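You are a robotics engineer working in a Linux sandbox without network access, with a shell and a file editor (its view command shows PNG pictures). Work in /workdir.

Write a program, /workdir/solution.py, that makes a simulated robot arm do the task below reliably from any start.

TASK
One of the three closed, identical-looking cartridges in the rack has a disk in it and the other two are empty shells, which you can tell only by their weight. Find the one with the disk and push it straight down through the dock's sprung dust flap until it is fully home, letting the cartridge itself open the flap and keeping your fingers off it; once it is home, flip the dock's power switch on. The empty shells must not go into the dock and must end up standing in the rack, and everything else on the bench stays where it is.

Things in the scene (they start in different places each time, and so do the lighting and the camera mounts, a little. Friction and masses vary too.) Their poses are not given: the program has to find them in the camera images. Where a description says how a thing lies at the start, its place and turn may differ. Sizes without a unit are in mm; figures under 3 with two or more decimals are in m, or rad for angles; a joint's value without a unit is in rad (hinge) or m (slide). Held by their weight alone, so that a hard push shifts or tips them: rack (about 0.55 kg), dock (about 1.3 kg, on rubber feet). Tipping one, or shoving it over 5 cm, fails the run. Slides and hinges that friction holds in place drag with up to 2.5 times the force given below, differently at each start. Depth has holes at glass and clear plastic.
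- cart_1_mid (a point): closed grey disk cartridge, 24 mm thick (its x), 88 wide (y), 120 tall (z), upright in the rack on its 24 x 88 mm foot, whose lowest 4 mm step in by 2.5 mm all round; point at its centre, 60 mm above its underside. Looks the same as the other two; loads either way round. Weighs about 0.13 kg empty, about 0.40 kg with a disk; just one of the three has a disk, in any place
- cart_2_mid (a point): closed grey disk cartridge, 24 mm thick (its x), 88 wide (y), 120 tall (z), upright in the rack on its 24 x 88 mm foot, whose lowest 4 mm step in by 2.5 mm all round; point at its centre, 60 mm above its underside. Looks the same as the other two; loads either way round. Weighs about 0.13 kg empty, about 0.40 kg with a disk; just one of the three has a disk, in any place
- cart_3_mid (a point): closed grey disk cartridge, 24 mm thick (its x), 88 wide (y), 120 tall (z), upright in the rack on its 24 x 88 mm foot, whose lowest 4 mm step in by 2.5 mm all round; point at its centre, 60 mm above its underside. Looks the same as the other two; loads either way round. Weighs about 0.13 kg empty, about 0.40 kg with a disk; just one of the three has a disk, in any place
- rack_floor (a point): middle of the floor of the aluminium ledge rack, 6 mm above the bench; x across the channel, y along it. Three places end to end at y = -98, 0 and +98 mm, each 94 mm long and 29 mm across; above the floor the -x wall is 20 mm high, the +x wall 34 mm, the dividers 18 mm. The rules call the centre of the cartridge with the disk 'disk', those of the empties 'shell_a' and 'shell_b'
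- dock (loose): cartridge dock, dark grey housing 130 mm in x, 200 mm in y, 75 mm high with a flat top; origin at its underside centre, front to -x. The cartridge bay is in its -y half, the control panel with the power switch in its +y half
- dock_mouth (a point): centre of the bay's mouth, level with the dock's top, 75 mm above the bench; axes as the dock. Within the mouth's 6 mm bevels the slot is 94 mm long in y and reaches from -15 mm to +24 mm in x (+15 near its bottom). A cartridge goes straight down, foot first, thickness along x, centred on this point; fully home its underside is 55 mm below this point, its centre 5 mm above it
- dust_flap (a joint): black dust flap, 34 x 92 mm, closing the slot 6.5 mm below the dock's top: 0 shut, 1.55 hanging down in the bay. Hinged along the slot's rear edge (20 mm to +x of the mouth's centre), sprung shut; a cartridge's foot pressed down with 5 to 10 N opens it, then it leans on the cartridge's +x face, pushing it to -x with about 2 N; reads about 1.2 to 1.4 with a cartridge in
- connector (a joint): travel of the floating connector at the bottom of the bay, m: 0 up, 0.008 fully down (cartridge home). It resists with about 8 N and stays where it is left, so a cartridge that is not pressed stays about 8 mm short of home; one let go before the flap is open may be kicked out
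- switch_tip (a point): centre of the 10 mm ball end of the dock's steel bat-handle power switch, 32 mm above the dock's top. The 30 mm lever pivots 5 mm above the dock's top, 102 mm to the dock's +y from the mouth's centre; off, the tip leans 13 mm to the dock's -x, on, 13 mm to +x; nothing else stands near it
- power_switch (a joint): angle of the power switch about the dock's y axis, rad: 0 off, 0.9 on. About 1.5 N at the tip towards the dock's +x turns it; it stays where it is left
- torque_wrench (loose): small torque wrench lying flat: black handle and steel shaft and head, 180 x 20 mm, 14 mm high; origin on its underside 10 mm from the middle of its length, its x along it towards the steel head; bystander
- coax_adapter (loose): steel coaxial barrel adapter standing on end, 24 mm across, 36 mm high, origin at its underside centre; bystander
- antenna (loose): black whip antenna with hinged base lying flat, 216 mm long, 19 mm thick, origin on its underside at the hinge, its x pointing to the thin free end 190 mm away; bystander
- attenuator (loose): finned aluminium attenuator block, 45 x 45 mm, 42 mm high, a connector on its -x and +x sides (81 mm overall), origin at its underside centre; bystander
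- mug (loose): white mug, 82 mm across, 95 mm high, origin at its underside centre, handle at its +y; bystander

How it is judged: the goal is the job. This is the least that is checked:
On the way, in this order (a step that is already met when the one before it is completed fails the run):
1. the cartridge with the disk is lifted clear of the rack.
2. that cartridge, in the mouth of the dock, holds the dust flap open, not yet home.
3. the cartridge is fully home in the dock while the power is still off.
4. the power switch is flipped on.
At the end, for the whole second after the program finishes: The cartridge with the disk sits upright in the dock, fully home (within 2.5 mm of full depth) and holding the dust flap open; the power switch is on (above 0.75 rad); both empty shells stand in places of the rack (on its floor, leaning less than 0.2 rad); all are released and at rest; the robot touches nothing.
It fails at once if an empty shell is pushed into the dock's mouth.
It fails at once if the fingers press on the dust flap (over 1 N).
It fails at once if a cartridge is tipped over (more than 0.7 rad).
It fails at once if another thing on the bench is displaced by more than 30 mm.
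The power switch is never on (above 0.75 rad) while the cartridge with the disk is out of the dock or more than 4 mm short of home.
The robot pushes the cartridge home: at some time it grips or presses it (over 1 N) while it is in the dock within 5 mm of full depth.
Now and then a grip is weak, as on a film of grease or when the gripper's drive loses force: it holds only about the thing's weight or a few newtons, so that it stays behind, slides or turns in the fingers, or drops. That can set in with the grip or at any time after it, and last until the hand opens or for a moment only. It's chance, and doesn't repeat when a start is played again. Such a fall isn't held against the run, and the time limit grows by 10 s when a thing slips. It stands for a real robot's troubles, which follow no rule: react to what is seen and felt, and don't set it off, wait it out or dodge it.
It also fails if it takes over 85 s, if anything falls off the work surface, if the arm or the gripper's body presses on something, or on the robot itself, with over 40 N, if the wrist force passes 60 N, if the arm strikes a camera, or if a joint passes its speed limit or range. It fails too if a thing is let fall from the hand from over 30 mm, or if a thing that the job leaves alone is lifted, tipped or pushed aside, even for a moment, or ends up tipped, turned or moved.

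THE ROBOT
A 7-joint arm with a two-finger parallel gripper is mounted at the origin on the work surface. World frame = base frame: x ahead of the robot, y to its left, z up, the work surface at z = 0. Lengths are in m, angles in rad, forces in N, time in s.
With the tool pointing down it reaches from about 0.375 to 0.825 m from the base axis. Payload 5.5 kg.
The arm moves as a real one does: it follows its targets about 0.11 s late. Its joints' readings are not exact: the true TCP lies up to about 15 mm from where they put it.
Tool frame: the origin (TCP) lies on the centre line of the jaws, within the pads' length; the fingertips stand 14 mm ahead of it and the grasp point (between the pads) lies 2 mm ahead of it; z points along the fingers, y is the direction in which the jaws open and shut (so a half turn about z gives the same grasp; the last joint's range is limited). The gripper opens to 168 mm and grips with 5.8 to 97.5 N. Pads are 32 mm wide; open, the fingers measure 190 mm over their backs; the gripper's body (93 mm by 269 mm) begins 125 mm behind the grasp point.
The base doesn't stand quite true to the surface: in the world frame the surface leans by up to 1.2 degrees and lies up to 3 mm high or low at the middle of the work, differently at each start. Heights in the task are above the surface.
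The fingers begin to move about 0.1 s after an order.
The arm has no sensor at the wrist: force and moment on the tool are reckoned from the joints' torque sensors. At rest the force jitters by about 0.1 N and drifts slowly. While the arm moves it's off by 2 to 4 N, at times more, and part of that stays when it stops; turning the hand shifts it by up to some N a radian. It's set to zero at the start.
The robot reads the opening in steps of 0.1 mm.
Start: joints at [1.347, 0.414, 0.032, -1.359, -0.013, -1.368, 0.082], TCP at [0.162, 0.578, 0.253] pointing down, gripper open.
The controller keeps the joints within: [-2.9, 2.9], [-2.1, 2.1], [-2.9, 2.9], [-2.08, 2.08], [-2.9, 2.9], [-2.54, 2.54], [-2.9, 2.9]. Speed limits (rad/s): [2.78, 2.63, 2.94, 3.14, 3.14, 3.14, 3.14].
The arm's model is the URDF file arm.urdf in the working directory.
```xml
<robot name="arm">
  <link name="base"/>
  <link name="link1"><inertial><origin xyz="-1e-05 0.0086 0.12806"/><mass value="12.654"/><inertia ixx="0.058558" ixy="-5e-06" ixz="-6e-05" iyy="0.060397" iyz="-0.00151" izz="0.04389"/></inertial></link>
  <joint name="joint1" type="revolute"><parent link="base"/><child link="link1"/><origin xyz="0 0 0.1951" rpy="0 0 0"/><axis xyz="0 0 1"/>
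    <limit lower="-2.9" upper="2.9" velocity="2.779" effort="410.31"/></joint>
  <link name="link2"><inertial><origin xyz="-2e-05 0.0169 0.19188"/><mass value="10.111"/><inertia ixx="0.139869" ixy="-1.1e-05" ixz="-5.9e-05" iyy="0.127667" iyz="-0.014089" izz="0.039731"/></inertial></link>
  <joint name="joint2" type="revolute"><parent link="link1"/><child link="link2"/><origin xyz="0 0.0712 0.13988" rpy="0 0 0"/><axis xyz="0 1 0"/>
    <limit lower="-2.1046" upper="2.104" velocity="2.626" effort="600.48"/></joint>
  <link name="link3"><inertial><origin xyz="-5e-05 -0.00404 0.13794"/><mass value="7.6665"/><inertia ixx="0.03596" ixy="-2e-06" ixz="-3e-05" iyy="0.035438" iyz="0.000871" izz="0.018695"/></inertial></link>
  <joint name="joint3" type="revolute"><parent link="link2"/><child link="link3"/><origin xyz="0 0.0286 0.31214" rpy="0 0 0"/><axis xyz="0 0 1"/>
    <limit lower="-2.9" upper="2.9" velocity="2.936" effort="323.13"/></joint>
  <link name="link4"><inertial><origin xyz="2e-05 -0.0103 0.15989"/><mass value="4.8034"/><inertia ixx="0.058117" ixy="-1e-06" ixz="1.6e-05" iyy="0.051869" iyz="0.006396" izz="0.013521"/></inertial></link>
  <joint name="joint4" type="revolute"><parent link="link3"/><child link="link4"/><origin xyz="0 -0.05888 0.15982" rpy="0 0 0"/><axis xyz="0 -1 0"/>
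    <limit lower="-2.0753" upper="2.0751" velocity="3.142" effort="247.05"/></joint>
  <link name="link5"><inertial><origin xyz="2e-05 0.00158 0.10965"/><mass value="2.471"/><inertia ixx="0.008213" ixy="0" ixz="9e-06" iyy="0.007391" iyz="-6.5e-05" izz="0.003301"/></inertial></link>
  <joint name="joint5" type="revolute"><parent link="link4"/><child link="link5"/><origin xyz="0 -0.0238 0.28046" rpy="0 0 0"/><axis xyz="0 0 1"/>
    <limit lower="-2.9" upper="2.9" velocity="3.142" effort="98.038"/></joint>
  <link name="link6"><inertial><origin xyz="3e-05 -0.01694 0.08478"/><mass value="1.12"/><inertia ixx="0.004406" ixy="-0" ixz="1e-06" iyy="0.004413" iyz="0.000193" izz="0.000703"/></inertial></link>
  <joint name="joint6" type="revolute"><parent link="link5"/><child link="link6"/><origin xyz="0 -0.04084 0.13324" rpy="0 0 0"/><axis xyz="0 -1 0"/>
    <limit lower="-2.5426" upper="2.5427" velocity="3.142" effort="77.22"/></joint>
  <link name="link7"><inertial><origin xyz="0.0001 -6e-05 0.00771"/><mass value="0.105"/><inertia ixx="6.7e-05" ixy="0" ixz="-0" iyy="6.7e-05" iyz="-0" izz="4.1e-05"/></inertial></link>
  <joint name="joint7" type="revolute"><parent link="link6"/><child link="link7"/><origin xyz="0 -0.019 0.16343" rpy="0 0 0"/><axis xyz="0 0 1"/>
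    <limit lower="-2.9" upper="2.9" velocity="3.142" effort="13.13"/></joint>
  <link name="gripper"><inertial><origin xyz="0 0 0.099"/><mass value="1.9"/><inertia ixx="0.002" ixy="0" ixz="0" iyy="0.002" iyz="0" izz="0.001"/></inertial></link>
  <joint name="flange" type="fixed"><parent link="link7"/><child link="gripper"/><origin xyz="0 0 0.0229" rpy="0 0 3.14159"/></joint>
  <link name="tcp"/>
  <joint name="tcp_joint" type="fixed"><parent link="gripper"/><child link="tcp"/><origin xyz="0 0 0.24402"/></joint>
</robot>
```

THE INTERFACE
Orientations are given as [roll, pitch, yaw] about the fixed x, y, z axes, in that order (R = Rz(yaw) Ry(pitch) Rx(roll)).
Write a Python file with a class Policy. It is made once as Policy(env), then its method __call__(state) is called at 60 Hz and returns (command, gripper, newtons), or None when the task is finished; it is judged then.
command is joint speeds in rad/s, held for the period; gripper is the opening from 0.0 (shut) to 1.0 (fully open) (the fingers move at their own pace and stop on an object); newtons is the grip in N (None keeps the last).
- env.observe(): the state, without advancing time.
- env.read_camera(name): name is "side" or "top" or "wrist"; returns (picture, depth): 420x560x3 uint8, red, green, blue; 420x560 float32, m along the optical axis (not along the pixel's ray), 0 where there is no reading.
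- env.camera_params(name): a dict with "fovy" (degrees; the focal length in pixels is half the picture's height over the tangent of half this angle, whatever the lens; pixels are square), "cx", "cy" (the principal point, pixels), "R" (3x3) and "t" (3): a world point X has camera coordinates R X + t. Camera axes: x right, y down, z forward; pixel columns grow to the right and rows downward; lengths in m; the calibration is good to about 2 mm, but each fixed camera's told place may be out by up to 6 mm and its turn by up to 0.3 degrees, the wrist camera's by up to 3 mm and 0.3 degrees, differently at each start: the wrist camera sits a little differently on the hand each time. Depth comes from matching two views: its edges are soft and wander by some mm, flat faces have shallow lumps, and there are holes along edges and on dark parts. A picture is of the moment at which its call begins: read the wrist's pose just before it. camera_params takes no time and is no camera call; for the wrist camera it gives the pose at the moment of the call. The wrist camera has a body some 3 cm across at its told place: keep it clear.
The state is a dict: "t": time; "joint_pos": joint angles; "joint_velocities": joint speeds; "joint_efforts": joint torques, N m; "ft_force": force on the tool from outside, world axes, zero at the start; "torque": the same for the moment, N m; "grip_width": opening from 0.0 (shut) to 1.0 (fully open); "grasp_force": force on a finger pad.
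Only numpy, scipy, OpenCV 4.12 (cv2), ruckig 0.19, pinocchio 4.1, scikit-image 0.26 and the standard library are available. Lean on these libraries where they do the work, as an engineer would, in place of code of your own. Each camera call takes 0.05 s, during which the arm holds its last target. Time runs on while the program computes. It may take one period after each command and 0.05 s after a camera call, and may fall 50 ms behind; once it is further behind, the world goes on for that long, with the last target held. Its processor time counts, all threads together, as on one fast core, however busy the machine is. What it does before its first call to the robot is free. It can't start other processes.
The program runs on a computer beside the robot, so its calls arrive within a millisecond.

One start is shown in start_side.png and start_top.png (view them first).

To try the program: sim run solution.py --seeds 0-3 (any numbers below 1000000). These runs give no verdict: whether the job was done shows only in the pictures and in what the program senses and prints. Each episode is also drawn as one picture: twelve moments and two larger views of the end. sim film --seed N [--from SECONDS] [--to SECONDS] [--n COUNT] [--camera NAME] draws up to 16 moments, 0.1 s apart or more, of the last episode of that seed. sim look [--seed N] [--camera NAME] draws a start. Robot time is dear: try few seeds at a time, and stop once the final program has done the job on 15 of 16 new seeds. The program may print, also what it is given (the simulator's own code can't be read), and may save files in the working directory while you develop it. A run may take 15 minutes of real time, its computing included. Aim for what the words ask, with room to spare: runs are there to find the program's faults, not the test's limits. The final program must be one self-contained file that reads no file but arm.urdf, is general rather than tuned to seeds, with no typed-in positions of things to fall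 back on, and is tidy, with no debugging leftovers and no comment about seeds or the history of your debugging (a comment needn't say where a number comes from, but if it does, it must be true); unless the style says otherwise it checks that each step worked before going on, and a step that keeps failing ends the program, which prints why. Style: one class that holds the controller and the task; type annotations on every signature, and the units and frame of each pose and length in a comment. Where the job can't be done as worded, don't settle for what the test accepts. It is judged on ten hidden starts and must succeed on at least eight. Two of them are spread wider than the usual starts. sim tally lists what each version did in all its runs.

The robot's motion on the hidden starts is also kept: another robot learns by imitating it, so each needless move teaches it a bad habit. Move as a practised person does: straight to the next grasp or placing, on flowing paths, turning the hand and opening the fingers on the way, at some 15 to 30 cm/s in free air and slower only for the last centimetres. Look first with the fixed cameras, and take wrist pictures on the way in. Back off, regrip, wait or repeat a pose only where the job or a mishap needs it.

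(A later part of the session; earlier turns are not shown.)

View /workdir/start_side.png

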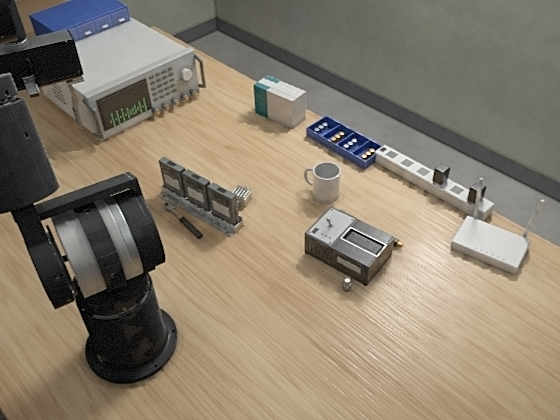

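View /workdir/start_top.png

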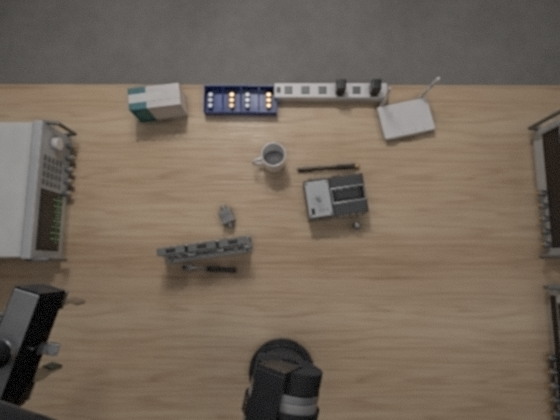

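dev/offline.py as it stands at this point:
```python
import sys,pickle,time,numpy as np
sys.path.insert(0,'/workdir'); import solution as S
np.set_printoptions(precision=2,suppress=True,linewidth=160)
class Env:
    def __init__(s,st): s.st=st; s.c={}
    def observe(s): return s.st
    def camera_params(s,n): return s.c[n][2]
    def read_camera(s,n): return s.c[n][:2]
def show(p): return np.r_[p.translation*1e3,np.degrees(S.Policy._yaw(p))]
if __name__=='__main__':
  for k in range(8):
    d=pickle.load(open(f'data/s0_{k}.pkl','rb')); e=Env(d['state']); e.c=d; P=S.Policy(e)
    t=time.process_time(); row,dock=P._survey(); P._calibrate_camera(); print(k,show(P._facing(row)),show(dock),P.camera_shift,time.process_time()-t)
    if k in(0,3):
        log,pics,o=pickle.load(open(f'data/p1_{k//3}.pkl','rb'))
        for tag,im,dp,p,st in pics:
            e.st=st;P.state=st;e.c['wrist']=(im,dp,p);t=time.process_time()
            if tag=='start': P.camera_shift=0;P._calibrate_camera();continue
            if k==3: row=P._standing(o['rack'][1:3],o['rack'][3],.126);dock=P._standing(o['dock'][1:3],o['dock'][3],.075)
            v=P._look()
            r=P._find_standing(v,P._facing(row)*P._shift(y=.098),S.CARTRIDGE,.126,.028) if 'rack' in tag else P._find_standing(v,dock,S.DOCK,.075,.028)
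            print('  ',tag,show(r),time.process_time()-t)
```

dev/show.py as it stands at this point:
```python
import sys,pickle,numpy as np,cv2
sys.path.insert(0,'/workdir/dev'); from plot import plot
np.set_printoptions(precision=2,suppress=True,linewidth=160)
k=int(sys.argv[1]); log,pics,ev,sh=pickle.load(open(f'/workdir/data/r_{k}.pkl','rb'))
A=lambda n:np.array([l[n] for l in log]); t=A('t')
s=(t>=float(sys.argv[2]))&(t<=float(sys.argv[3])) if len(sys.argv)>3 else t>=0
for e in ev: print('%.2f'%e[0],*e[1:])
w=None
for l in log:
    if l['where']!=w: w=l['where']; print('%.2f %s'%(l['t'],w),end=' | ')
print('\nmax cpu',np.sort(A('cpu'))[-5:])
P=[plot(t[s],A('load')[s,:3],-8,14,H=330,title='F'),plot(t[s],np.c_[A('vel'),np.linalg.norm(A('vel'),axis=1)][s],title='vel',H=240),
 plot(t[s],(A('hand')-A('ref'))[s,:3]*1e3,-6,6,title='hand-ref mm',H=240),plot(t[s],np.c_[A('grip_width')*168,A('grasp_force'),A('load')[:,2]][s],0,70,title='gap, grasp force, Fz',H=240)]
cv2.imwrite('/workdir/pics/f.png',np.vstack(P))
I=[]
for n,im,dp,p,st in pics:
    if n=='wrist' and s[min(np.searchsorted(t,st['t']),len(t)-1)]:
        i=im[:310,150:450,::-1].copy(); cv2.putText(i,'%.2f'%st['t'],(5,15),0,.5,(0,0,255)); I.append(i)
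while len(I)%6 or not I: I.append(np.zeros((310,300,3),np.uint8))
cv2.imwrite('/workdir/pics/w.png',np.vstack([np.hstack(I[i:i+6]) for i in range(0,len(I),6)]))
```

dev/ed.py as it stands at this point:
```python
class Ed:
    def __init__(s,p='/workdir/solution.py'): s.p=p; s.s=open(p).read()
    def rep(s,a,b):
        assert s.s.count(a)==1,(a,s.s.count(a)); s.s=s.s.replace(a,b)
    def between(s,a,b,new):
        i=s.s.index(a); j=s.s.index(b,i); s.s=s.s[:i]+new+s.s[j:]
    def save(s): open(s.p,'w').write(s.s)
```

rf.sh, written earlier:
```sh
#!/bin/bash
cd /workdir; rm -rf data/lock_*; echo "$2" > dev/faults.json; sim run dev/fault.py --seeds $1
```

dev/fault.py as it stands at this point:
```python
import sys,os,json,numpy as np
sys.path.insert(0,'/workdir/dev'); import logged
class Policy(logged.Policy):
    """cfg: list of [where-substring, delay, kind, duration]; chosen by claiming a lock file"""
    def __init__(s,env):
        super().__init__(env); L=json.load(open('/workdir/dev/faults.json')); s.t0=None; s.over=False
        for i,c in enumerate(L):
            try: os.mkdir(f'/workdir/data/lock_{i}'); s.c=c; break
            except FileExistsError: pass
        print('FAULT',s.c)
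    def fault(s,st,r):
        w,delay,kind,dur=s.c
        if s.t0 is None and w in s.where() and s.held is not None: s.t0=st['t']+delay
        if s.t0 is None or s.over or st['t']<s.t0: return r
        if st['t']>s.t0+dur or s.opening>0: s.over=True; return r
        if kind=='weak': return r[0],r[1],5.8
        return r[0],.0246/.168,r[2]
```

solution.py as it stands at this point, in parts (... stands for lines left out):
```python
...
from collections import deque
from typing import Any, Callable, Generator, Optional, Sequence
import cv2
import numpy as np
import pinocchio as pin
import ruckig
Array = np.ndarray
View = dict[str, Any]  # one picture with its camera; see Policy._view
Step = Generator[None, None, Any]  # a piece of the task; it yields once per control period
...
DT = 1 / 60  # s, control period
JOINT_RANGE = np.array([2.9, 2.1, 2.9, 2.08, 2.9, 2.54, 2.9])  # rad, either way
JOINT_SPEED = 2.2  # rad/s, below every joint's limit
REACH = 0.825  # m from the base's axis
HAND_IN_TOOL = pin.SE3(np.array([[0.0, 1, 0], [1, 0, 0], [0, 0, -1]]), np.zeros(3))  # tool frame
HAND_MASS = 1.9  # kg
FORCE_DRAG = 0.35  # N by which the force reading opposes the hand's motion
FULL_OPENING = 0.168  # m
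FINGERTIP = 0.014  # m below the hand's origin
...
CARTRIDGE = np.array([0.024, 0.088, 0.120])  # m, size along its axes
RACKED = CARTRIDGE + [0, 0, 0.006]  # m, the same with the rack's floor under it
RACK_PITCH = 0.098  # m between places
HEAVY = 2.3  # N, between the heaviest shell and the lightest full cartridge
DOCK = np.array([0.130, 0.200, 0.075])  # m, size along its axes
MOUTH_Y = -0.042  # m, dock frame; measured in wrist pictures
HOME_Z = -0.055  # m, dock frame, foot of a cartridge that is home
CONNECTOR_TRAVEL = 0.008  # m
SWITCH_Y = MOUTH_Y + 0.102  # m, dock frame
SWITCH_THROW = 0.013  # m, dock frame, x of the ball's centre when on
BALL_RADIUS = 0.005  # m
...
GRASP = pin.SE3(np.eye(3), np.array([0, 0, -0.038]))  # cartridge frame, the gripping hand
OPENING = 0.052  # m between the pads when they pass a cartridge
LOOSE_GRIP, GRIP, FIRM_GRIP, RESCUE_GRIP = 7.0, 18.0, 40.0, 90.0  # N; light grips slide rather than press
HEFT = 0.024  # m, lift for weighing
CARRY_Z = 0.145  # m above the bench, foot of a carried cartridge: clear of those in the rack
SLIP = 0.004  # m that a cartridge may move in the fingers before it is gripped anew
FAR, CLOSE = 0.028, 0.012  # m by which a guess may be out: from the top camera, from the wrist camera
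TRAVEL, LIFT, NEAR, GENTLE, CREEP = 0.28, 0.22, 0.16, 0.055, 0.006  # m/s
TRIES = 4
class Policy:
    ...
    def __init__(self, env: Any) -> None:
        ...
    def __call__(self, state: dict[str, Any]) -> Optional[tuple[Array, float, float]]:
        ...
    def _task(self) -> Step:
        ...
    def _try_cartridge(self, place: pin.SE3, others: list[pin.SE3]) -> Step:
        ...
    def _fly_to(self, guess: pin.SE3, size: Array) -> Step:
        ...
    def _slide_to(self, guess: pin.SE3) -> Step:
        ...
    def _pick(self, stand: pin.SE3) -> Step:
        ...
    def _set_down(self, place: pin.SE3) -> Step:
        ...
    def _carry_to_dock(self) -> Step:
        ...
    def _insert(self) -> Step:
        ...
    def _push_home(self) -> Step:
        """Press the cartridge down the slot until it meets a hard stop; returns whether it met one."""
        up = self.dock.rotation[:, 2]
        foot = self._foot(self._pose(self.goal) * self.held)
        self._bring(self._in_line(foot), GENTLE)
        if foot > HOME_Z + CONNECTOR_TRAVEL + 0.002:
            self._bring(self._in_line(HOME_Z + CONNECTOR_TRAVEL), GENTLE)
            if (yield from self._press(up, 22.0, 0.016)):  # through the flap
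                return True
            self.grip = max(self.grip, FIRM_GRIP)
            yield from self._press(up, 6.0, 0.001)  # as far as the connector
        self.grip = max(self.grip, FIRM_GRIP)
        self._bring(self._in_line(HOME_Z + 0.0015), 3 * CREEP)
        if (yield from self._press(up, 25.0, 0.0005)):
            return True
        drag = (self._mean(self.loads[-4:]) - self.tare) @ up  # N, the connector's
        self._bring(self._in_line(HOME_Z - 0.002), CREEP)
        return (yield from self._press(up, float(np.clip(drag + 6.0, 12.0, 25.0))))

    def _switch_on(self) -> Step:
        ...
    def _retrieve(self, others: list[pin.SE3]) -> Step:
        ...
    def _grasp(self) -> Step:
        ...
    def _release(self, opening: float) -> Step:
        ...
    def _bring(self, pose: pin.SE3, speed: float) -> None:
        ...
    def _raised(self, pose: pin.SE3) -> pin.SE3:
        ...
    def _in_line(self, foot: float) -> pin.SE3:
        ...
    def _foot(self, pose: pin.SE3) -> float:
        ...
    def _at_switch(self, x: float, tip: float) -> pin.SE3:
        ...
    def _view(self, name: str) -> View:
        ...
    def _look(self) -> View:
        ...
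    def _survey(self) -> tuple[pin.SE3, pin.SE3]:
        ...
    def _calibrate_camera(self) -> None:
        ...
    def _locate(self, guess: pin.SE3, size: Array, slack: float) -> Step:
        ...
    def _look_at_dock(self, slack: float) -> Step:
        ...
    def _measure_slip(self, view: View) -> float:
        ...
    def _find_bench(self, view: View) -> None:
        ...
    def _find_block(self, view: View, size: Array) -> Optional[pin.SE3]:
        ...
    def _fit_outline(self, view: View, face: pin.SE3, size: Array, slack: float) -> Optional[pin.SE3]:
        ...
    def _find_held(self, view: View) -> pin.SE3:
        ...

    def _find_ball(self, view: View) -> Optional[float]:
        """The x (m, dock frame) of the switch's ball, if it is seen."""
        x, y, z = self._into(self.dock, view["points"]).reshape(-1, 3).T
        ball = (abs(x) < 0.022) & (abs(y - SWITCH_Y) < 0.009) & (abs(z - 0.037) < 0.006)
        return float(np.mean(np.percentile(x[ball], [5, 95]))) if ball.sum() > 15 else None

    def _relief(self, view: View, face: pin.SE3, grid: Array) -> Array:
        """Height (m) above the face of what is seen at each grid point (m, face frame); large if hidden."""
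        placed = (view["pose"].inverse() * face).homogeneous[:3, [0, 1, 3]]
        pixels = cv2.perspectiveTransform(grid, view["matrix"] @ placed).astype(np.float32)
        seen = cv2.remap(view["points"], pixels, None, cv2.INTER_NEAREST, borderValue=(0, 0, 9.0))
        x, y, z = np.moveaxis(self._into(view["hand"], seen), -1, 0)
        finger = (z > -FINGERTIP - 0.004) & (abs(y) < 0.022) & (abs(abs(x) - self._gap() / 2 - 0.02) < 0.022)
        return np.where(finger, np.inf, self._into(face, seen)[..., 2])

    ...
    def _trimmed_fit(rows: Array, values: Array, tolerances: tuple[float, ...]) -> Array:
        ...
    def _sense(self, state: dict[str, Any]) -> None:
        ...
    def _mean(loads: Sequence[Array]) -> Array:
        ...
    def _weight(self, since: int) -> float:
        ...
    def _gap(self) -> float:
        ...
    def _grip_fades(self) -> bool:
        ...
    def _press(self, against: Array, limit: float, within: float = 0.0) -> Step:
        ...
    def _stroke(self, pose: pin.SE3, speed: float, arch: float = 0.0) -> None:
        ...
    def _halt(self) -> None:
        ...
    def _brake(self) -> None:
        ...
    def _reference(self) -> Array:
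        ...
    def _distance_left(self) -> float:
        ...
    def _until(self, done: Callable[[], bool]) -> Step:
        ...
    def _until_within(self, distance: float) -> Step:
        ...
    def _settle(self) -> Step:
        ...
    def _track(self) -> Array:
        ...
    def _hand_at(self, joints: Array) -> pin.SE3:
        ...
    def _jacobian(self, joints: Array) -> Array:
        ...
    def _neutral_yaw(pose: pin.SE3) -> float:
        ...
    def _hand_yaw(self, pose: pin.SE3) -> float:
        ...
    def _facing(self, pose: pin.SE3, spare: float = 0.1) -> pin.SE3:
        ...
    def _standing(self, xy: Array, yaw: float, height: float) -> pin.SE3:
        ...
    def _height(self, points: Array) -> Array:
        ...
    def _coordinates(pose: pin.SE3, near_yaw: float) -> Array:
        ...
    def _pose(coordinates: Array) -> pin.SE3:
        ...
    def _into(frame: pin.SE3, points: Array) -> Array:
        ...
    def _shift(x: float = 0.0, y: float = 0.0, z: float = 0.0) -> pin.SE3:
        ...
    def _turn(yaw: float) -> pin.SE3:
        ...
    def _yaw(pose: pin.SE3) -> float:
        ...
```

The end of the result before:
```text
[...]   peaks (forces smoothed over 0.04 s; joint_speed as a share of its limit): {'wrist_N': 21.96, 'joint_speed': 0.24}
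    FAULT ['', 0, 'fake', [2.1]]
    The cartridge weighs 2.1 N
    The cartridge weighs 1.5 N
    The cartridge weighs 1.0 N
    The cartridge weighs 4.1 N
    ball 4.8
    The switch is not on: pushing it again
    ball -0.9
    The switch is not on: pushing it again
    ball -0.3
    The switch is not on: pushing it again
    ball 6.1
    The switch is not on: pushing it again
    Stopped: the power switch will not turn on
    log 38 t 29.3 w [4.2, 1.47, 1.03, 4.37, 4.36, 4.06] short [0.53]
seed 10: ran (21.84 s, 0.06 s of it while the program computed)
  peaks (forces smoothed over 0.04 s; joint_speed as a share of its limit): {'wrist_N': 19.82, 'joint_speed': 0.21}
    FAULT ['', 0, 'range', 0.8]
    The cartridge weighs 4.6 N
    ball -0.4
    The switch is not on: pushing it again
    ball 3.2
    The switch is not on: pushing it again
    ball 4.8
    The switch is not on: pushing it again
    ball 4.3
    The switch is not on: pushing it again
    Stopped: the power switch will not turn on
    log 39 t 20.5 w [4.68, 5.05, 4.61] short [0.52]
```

```bash
cd /workdir; cat > dev/t3.py <<'E'
from offline import *
import cv2
I=[]
for k in (34,36,37,39,33,22):
    log,pics,ev,sh=pickle.load(open(f'data/r_{k}.pkl','rb'))
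    n,im,dp,p,st=pics[0]; e=Env(st); e.c['top']=(im,dp,p); P=S.Policy(e); row,dock=P._survey()
    n,im,dp,p,st=pics[-4 if k>33 else -1]; e.st=st;P.state=st; e.c['wrist']=(im,dp,p); P.camera_shift=sh
    try: next(P._locate(dock,S.DOCK,.028))
    except StopIteration as r: P.dock,v=r.value
    x,y,z=np.moveaxis(P._into(P.dock,v['points']),-1,0)
    ball=(abs(x)<.022)&(abs(y-.06)<.009)&(abs(z-.037)<.006)
    J=im[...,::-1].copy();J[ball]=(0,0,255)
    I.append(np.vstack([cv2.resize(a[170:280,240:330],None,fx=4,fy=4,interpolation=0) for a in (im[...,::-1],J)])); print(k,P._find_ball(v),ball.sum())
cv2.imwrite('pics/z.png',np.hstack(I))
E
python3 dev/t3.py; python3 dev/show.py 35 | tail -3
```

View /workdir/pics/z.png

View /workdir/pics/w.png

```text
34 0.0007303403690457344 87
36 0.0038379044970497486 94
37 -0.0016191921429708602 84
39 -0.0004632737953215848 80
33 0.0045034330687485635 86
22 -0.00021393410861492157 91
4.80 held [ 0.    0.5  38.46 -0.24]
0.00 _fly_to/_until_within/_until | 2.72 _try_cartridge/_pick/_grasp/_until_within/_until | 3.23 _try_cartridge/_pick/_grasp/_until | 3.50 _try_cartridge/_pick/_until | 4.08 _try_cartridge/_pick/_until_within/_until | 4.80 _try_cartridge/_carry_to_dock/_until_within/_until | 5.23 _try_cartridge/_retrieve/_settle/_until | 6.17  | 
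max cpu [0.02 0.03 0.03 0.18 0.25]
```

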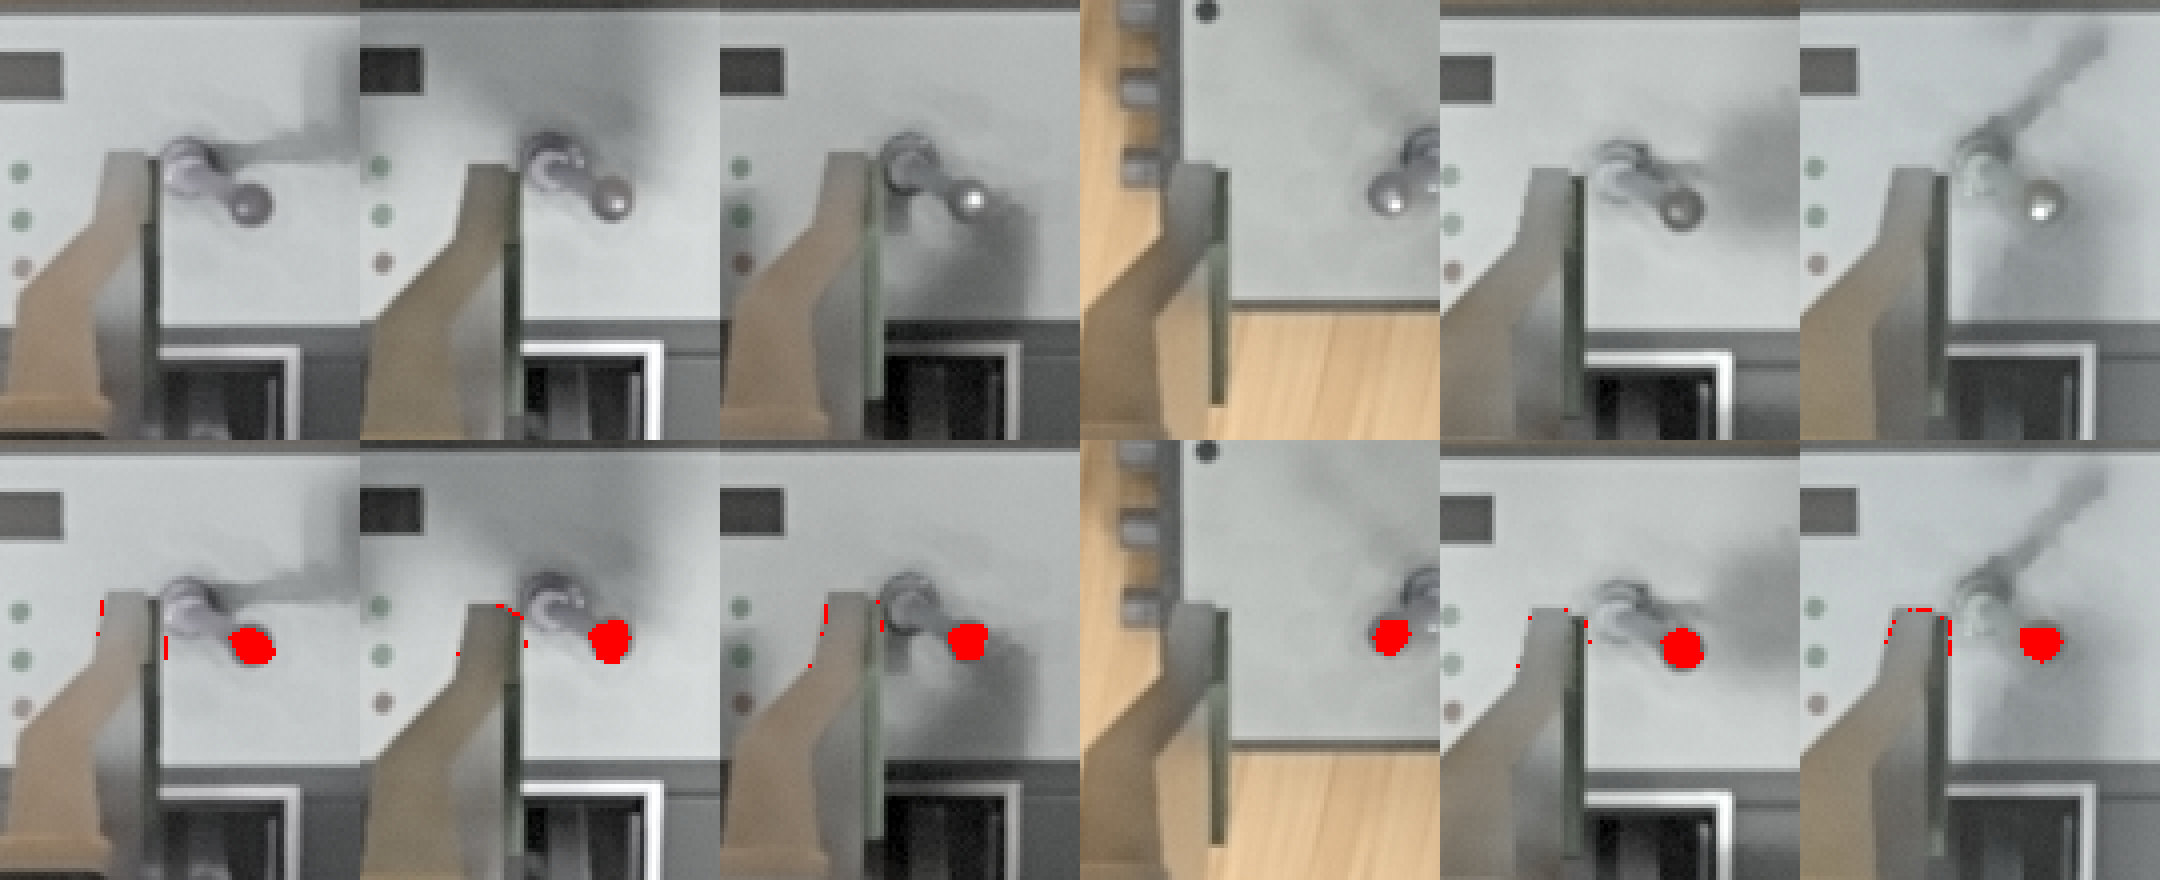

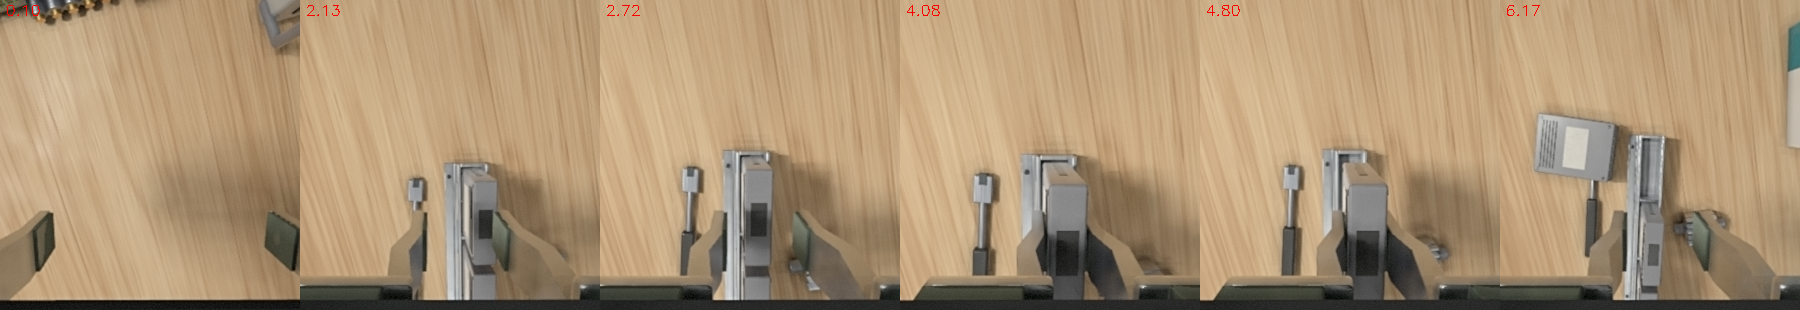

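```bash
cd /workdir; PYTHONPATH=dev python3 - <<'E'
from ed import Ed
e=Ed()
e.between('''        x, y, z = self._into(self.dock, view["points"]).reshape(-1, 3).T''',"    def _relief(",'''        x, y, z = np.moveaxis(self._into(self.dock, view["points"]), -1, 0)
        ball = np.uint8((abs(x) < 0.022) & (abs(y - SWITCH_Y) < 0.009) & (abs(z - 0.036) < 0.006))
        ball = cv2.medianBlur(ball, 3) > 0  # drops the soft edges of the fingers
        return float(np.median(x[ball])) if ball.sum() > 15 else None

''')
e.save()
E
sed -i 's/for k in (34,36,37,39,33,22)/for k in (34,36,37,38,39,*range(22,34))/' dev/t3.py; python3 dev/t3.py; python3 dev/show.py 34 6 12 | tail -22
```

View /workdir/pics/f.png

```text
34 0.012171929702162743 87
36 0.01190382894128561 94
37 0.012064365670084953 84
38 0.011488079093396664 86
39 0.013456936925649643 80
22 0.011515792459249496 91
23 0.012051250785589218 66
24 0.012207623571157455 86
25 0.012673698365688324 80
26 0.011499958112835884 102
27 nan 88
28 nan 74
29 nan 104
30 0.012708473950624466 83
31 0.012011381797492504 83
32 0.012060153298079967 90
33 0.012750052846968174 86
3.82 held [ 0.    0.5  38.75 -0.39]
4.53 weight 4.64
4.53 held [ 0.    0.5  38.73 -0.24]
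6.95 fit 0.13 [-3.74 -0.61] -0.4311502950549335
6.95 held [ 0.    1.   38.74 -0.3 ]
6.95 held [ 0.    1.   38.74 -0.3 ]
6.95 short 131.35
7.63 weight 4.41
7.63 fit 0.13 [-0.2   0.58] 0.12637268367331278
7.63 held [ 0.    1.   38.76 -0.46]
7.63 held [ 0.    1.   38.76 -0.46]
7.63 short 85.71
9.48 fit 0.13 [0.39 0.27] -0.23442204278005854
9.48 held [ 0.    0.5  19.86 -0.04]
9.48 held [ 0.    0.5  19.86 -0.04]
9.48 short 0.7
12.17 fit 0.13 [ 1.62 -0.95] 0.16219280804535138
14.37 fit 0.13 [ 0.01 -0.17] 0.0832562912738468
16.48 fit 0.13 [-0.58  0.08] -0.31715109276946196
18.55 fit 0.13 [ 0.89 -0.11] -0.03585924011088686
0.00 _fly_to/_until_within/_until | 2.45 _try_cartridge/_pick/_grasp/_until_within/_until | 2.97 _try_cartridge/_pick/_grasp/_until | 3.23 _try_cartridge/_pick/_until | 3.82 _try_cartridge/_pick/_until_within/_until | 4.53 _try_cartridge/_carry_to_dock/_until_within/_until | 7.63 _try_cartridge/_insert/_push_home/_press | 9.48 _try_cartridge/_insert/_release/_until | 9.68 _switch_on/_until_within/_until | 10.53 _switch_on/_press | 11.45 _switch_on/_until_within/_until | 12.85 _switch_on/_press | 13.67 _switch_on/_until_within/_until | 15.05 _switch_on/_press | 15.78 _switch_on/_until_within/_until | 17.17 _switch_on/_press | 17.85 _switch_on/_until_within/_until | 19.23  | 
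max cpu [0.03 0.03 0.03 0.04 0.14]
```

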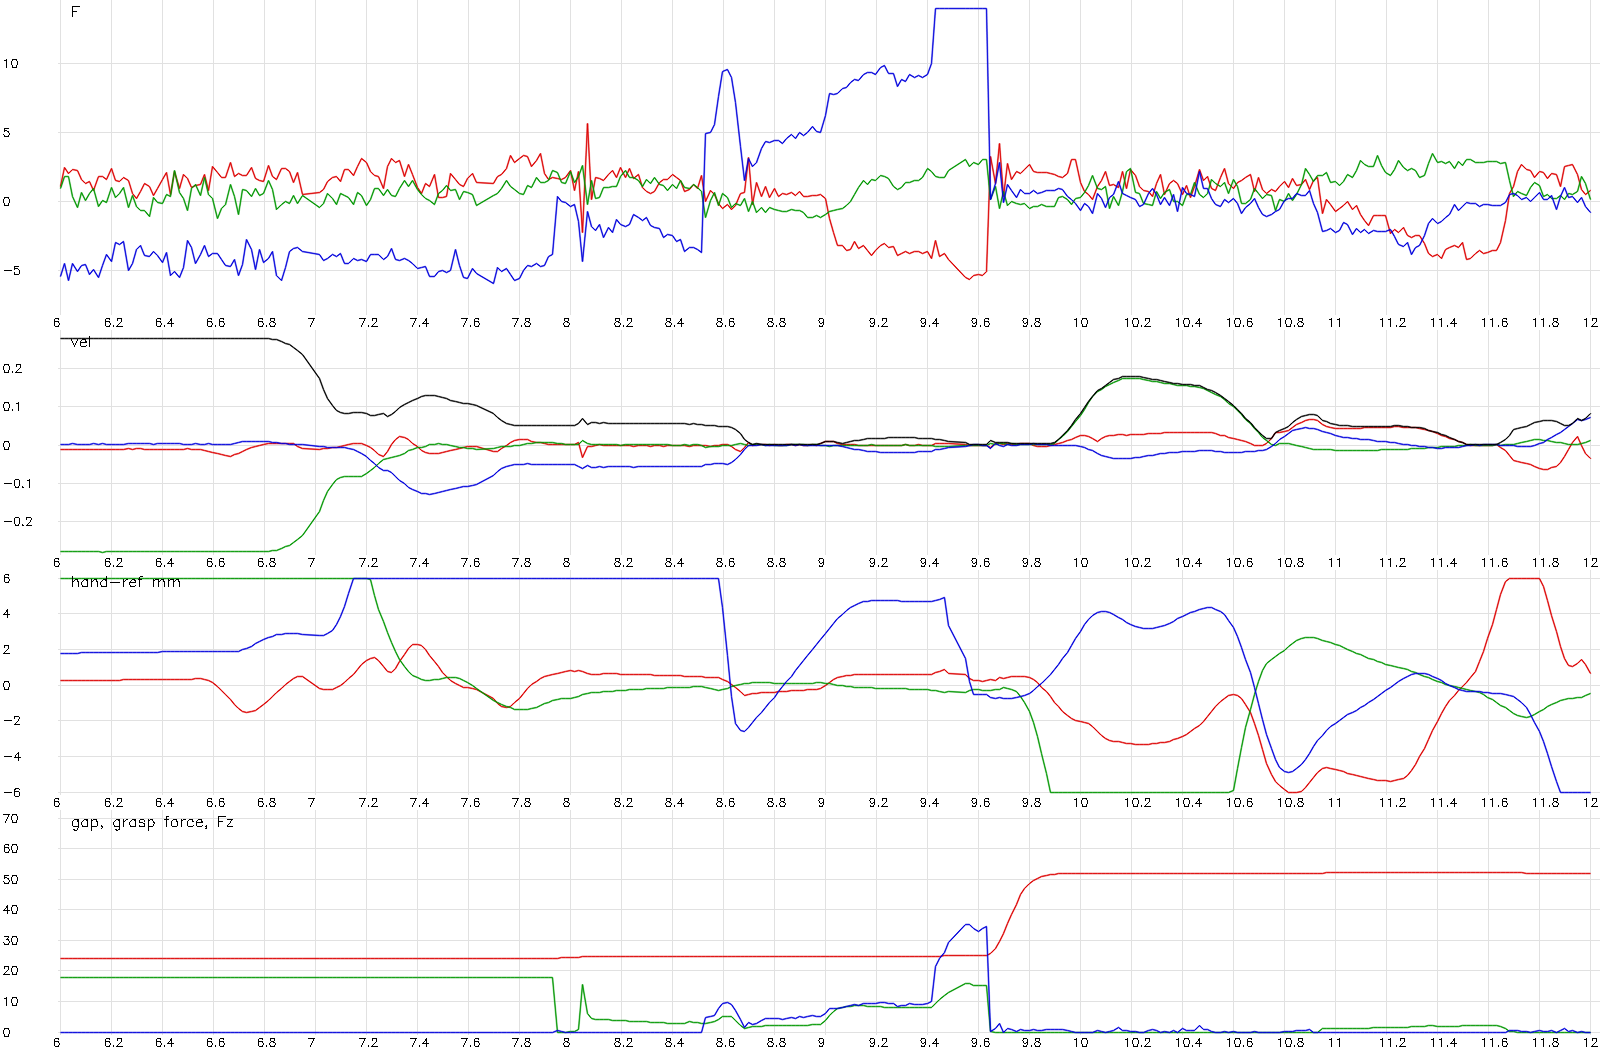

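```bash
cd /workdir; PYTHONPATH=dev python3 - <<'E'
from ed import Ed
e=Ed()
e.rep('''        ball = np.uint8((abs(x) < 0.022) & (abs(y - SWITCH_Y) < 0.009) & (abs(z - 0.036) < 0.006))
        ball = cv2.medianBlur(ball, 3) > 0  #''','''        ball = (abs(x) < 0.022) & (abs(y - SWITCH_Y) < 0.009) & (abs(z - 0.036) < 0.006)
        ball &= cv2.medianBlur(np.uint8(ball), 3) > 0  #''')
e.save()
e=Ed('dev/fault.py'); e.rep(".0246/.168","(.0246 if kind=='open' else .028)/.168"); e.save()
E
f(){ dev/rf.sh $1 "[$2]" | grep -v -e '1 run' -e printed; }
f 4 '["_push_home",0.4,"wide",3]'
f 23 '["_push_home",1.0,"wide",3]'
f 10 '["_pick",0.93,"open",0.3]'
f 16 '["_carry",1.85,"open",0.4]'
f 3 '["_carry",0.5,"open",0.13]'
```

```text
seed 4: ran (16.28 s, 0.05 s of it while the program computed)
  peaks (forces smoothed over 0.04 s; joint_speed as a share of its limit): {'wrist_N': 8.93, 'joint_speed': 0.18}
    FAULT ['_push_home', 0.4, 'wide', 3]
    The cartridge weighs 4.4 N
    The fingers slid with 6 mm to go: gripping higher up
    ball 12.2
    Done: the cartridge is home and the power is on
    log 40 t 15.0 w [4.15, 4.59, 4.43] short [6.02, 6.2, 0.93]
seed 4 drawn, picture: /workdir/pics/film_51_4.png
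seed 23: ran (16.36 s, 0.09 s of it while the program computed)
  peaks (forces smoothed over 0.04 s; joint_speed as a share of its limit): {'wrist_N': 6.52, 'joint_speed': 0.18}
    FAULT ['_push_home', 1.0, 'wide', 3]
    The cartridge weighs 4.5 N
    The fingers slid with 6 mm to go: gripping higher up
    ball 12.2
    Done: the cartridge is home and the power is on
    log 41 t 15.1 w [3.93, 4.61, 4.52] short [6.23, 6.35, 0.65]
seed 23 drawn, picture: /workdir/pics/film_52_23.png
seed 10: ran (18.9 s)
  peaks (forces smoothed over 0.04 s; joint_speed as a share of its limit): {'wrist_N': 18.85, 'joint_speed': 0.21}
    FAULT ['_pick', 0.93, 'open', 0.3]
    Looking for the cartridge: it is not seen between the fingers
    The cartridge weighs 4.5 N
    ball 12.8
    Done: the cartridge is home and the power is on
    log 42 t 17.6 w [4.43, 1.68, 4.22, 4.49, 4.5] short [0.56]
seed 10 drawn, picture: /workdir/pics/film_53_10.png
seed 16: ran (20.27 s)
  peaks (forces smoothed over 0.04 s; joint_speed as a share of its limit): {'wrist_N': 20.38, 'joint_speed': 0.23}
    FAULT ['_carry', 1.85, 'open', 0.4]
    Looking for the cartridge: the fingers have closed on nothing
    The cartridge weighs 3.8 N
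    ball 11.7
    Done: the cartridge is home and the power is on
    log 43 t 19.0 w [3.41, 4.58, 4.09, 3.83, 3.75] short [85.94, 0.56]
seed 16 drawn, picture: /workdir/pics/film_54_16.png
seed 3: ran (9.61 s, 0.23 s of it while the program computed)
  peaks (forces smoothed over 0.04 s; joint_speed as a share of its limit): {'wrist_N': 6.11, 'joint_speed': 0.24}
    FAULT ['_carry', 0.5, 'open', 0.13]
    Looking for the cartridge: the fingers have closed on nothing
    Stopped: the dropped cartridge does not stand upright anywhere below the hand
    log 44 t 8.1 w [4.25, 4.03] short []
seed 3 drawn, picture: /workdir/pics/film_55_3.png
```

```bash
cd /workdir; sed -i 's/self._in_line(HOME_Z - 0.002), CREEP/self._in_line(HOME_Z - 0.004), CREEP/' solution.py; python3 dev/show.py 41 6 13 | tail -25
```

View /workdir/pics/f.png

View /workdir/pics/film_54_16.png

```text
4.88 held [ 0.    1.5  36.18 -0.12]
6.92 fit 0.13 [-7.92 -1.42] 2.8560329624157896
6.92 held [ 0.    1.   36.11 -0.2 ]
6.92 held [ 0.    1.   36.11 -0.2 ]
6.92 short 132.18
7.61 weight 4.52
7.61 fit 0.13 [0.32 0.99] -0.13876094487980714
7.61 held [ 0.    1.   36.12 -0.23]
7.61 held [ 0.    1.   36.12 -0.23]
7.61 short 85.05
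9.93 fit 0.13 [0.23 0.46] -0.12228765728294476
9.93 held [ 0.    1.5  43.66 -0.43]
9.93 held [ 0.    1.5  43.66 -0.43]
9.93 short 6.23
10.54 fit 0.13 [-0.02 -0.37] 0.015498309584311531
10.54 held [ 0.   -1.5  41.92 -0.51]
10.54 held [ 0.   -1.5  41.92 -0.51]
10.54 short 6.35
12.06 fit 0.13 [0.05 0.08] 0.11357725059180986
12.06 held [ 0.   -1.5  41.9  -0.69]
12.06 held [ 0.   -1.5  41.9  -0.69]
12.06 short 0.65
14.72 fit 0.13 [ 1.01 -0.28] 0.33794185838140917
0.00 _fly_to/_until_within/_until | 2.77 _try_cartridge/_pick/_grasp/_until_within/_until | 3.29 _try_cartridge/_pick/_grasp/_until | 3.56 _try_cartridge/_pick/_until | 4.14 _try_cartridge/_pick/_until_within/_until | 4.88 _try_cartridge/_carry_to_dock/_until_within/_until | 7.61 _try_cartridge/_insert/_push_home/_press | 9.93 _try_cartridge/_insert/_release/_until | 10.11 _try_cartridge/_insert/_grasp/_until_within/_until | 10.38 _try_cartridge/_insert/_grasp/_until | 10.54 _try_cartridge/_insert/_push_home/_press | 12.06 _try_cartridge/_insert/_release/_until | 12.28 _switch_on/_until_within/_until | 13.11 _switch_on/_press | 14.01 _switch_on/_until_within/_until | 14.72 _switch_on/_settle/_until | 15.06  | 
max cpu [0.03 0.03 0.03 0.03 0.2 ]
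```

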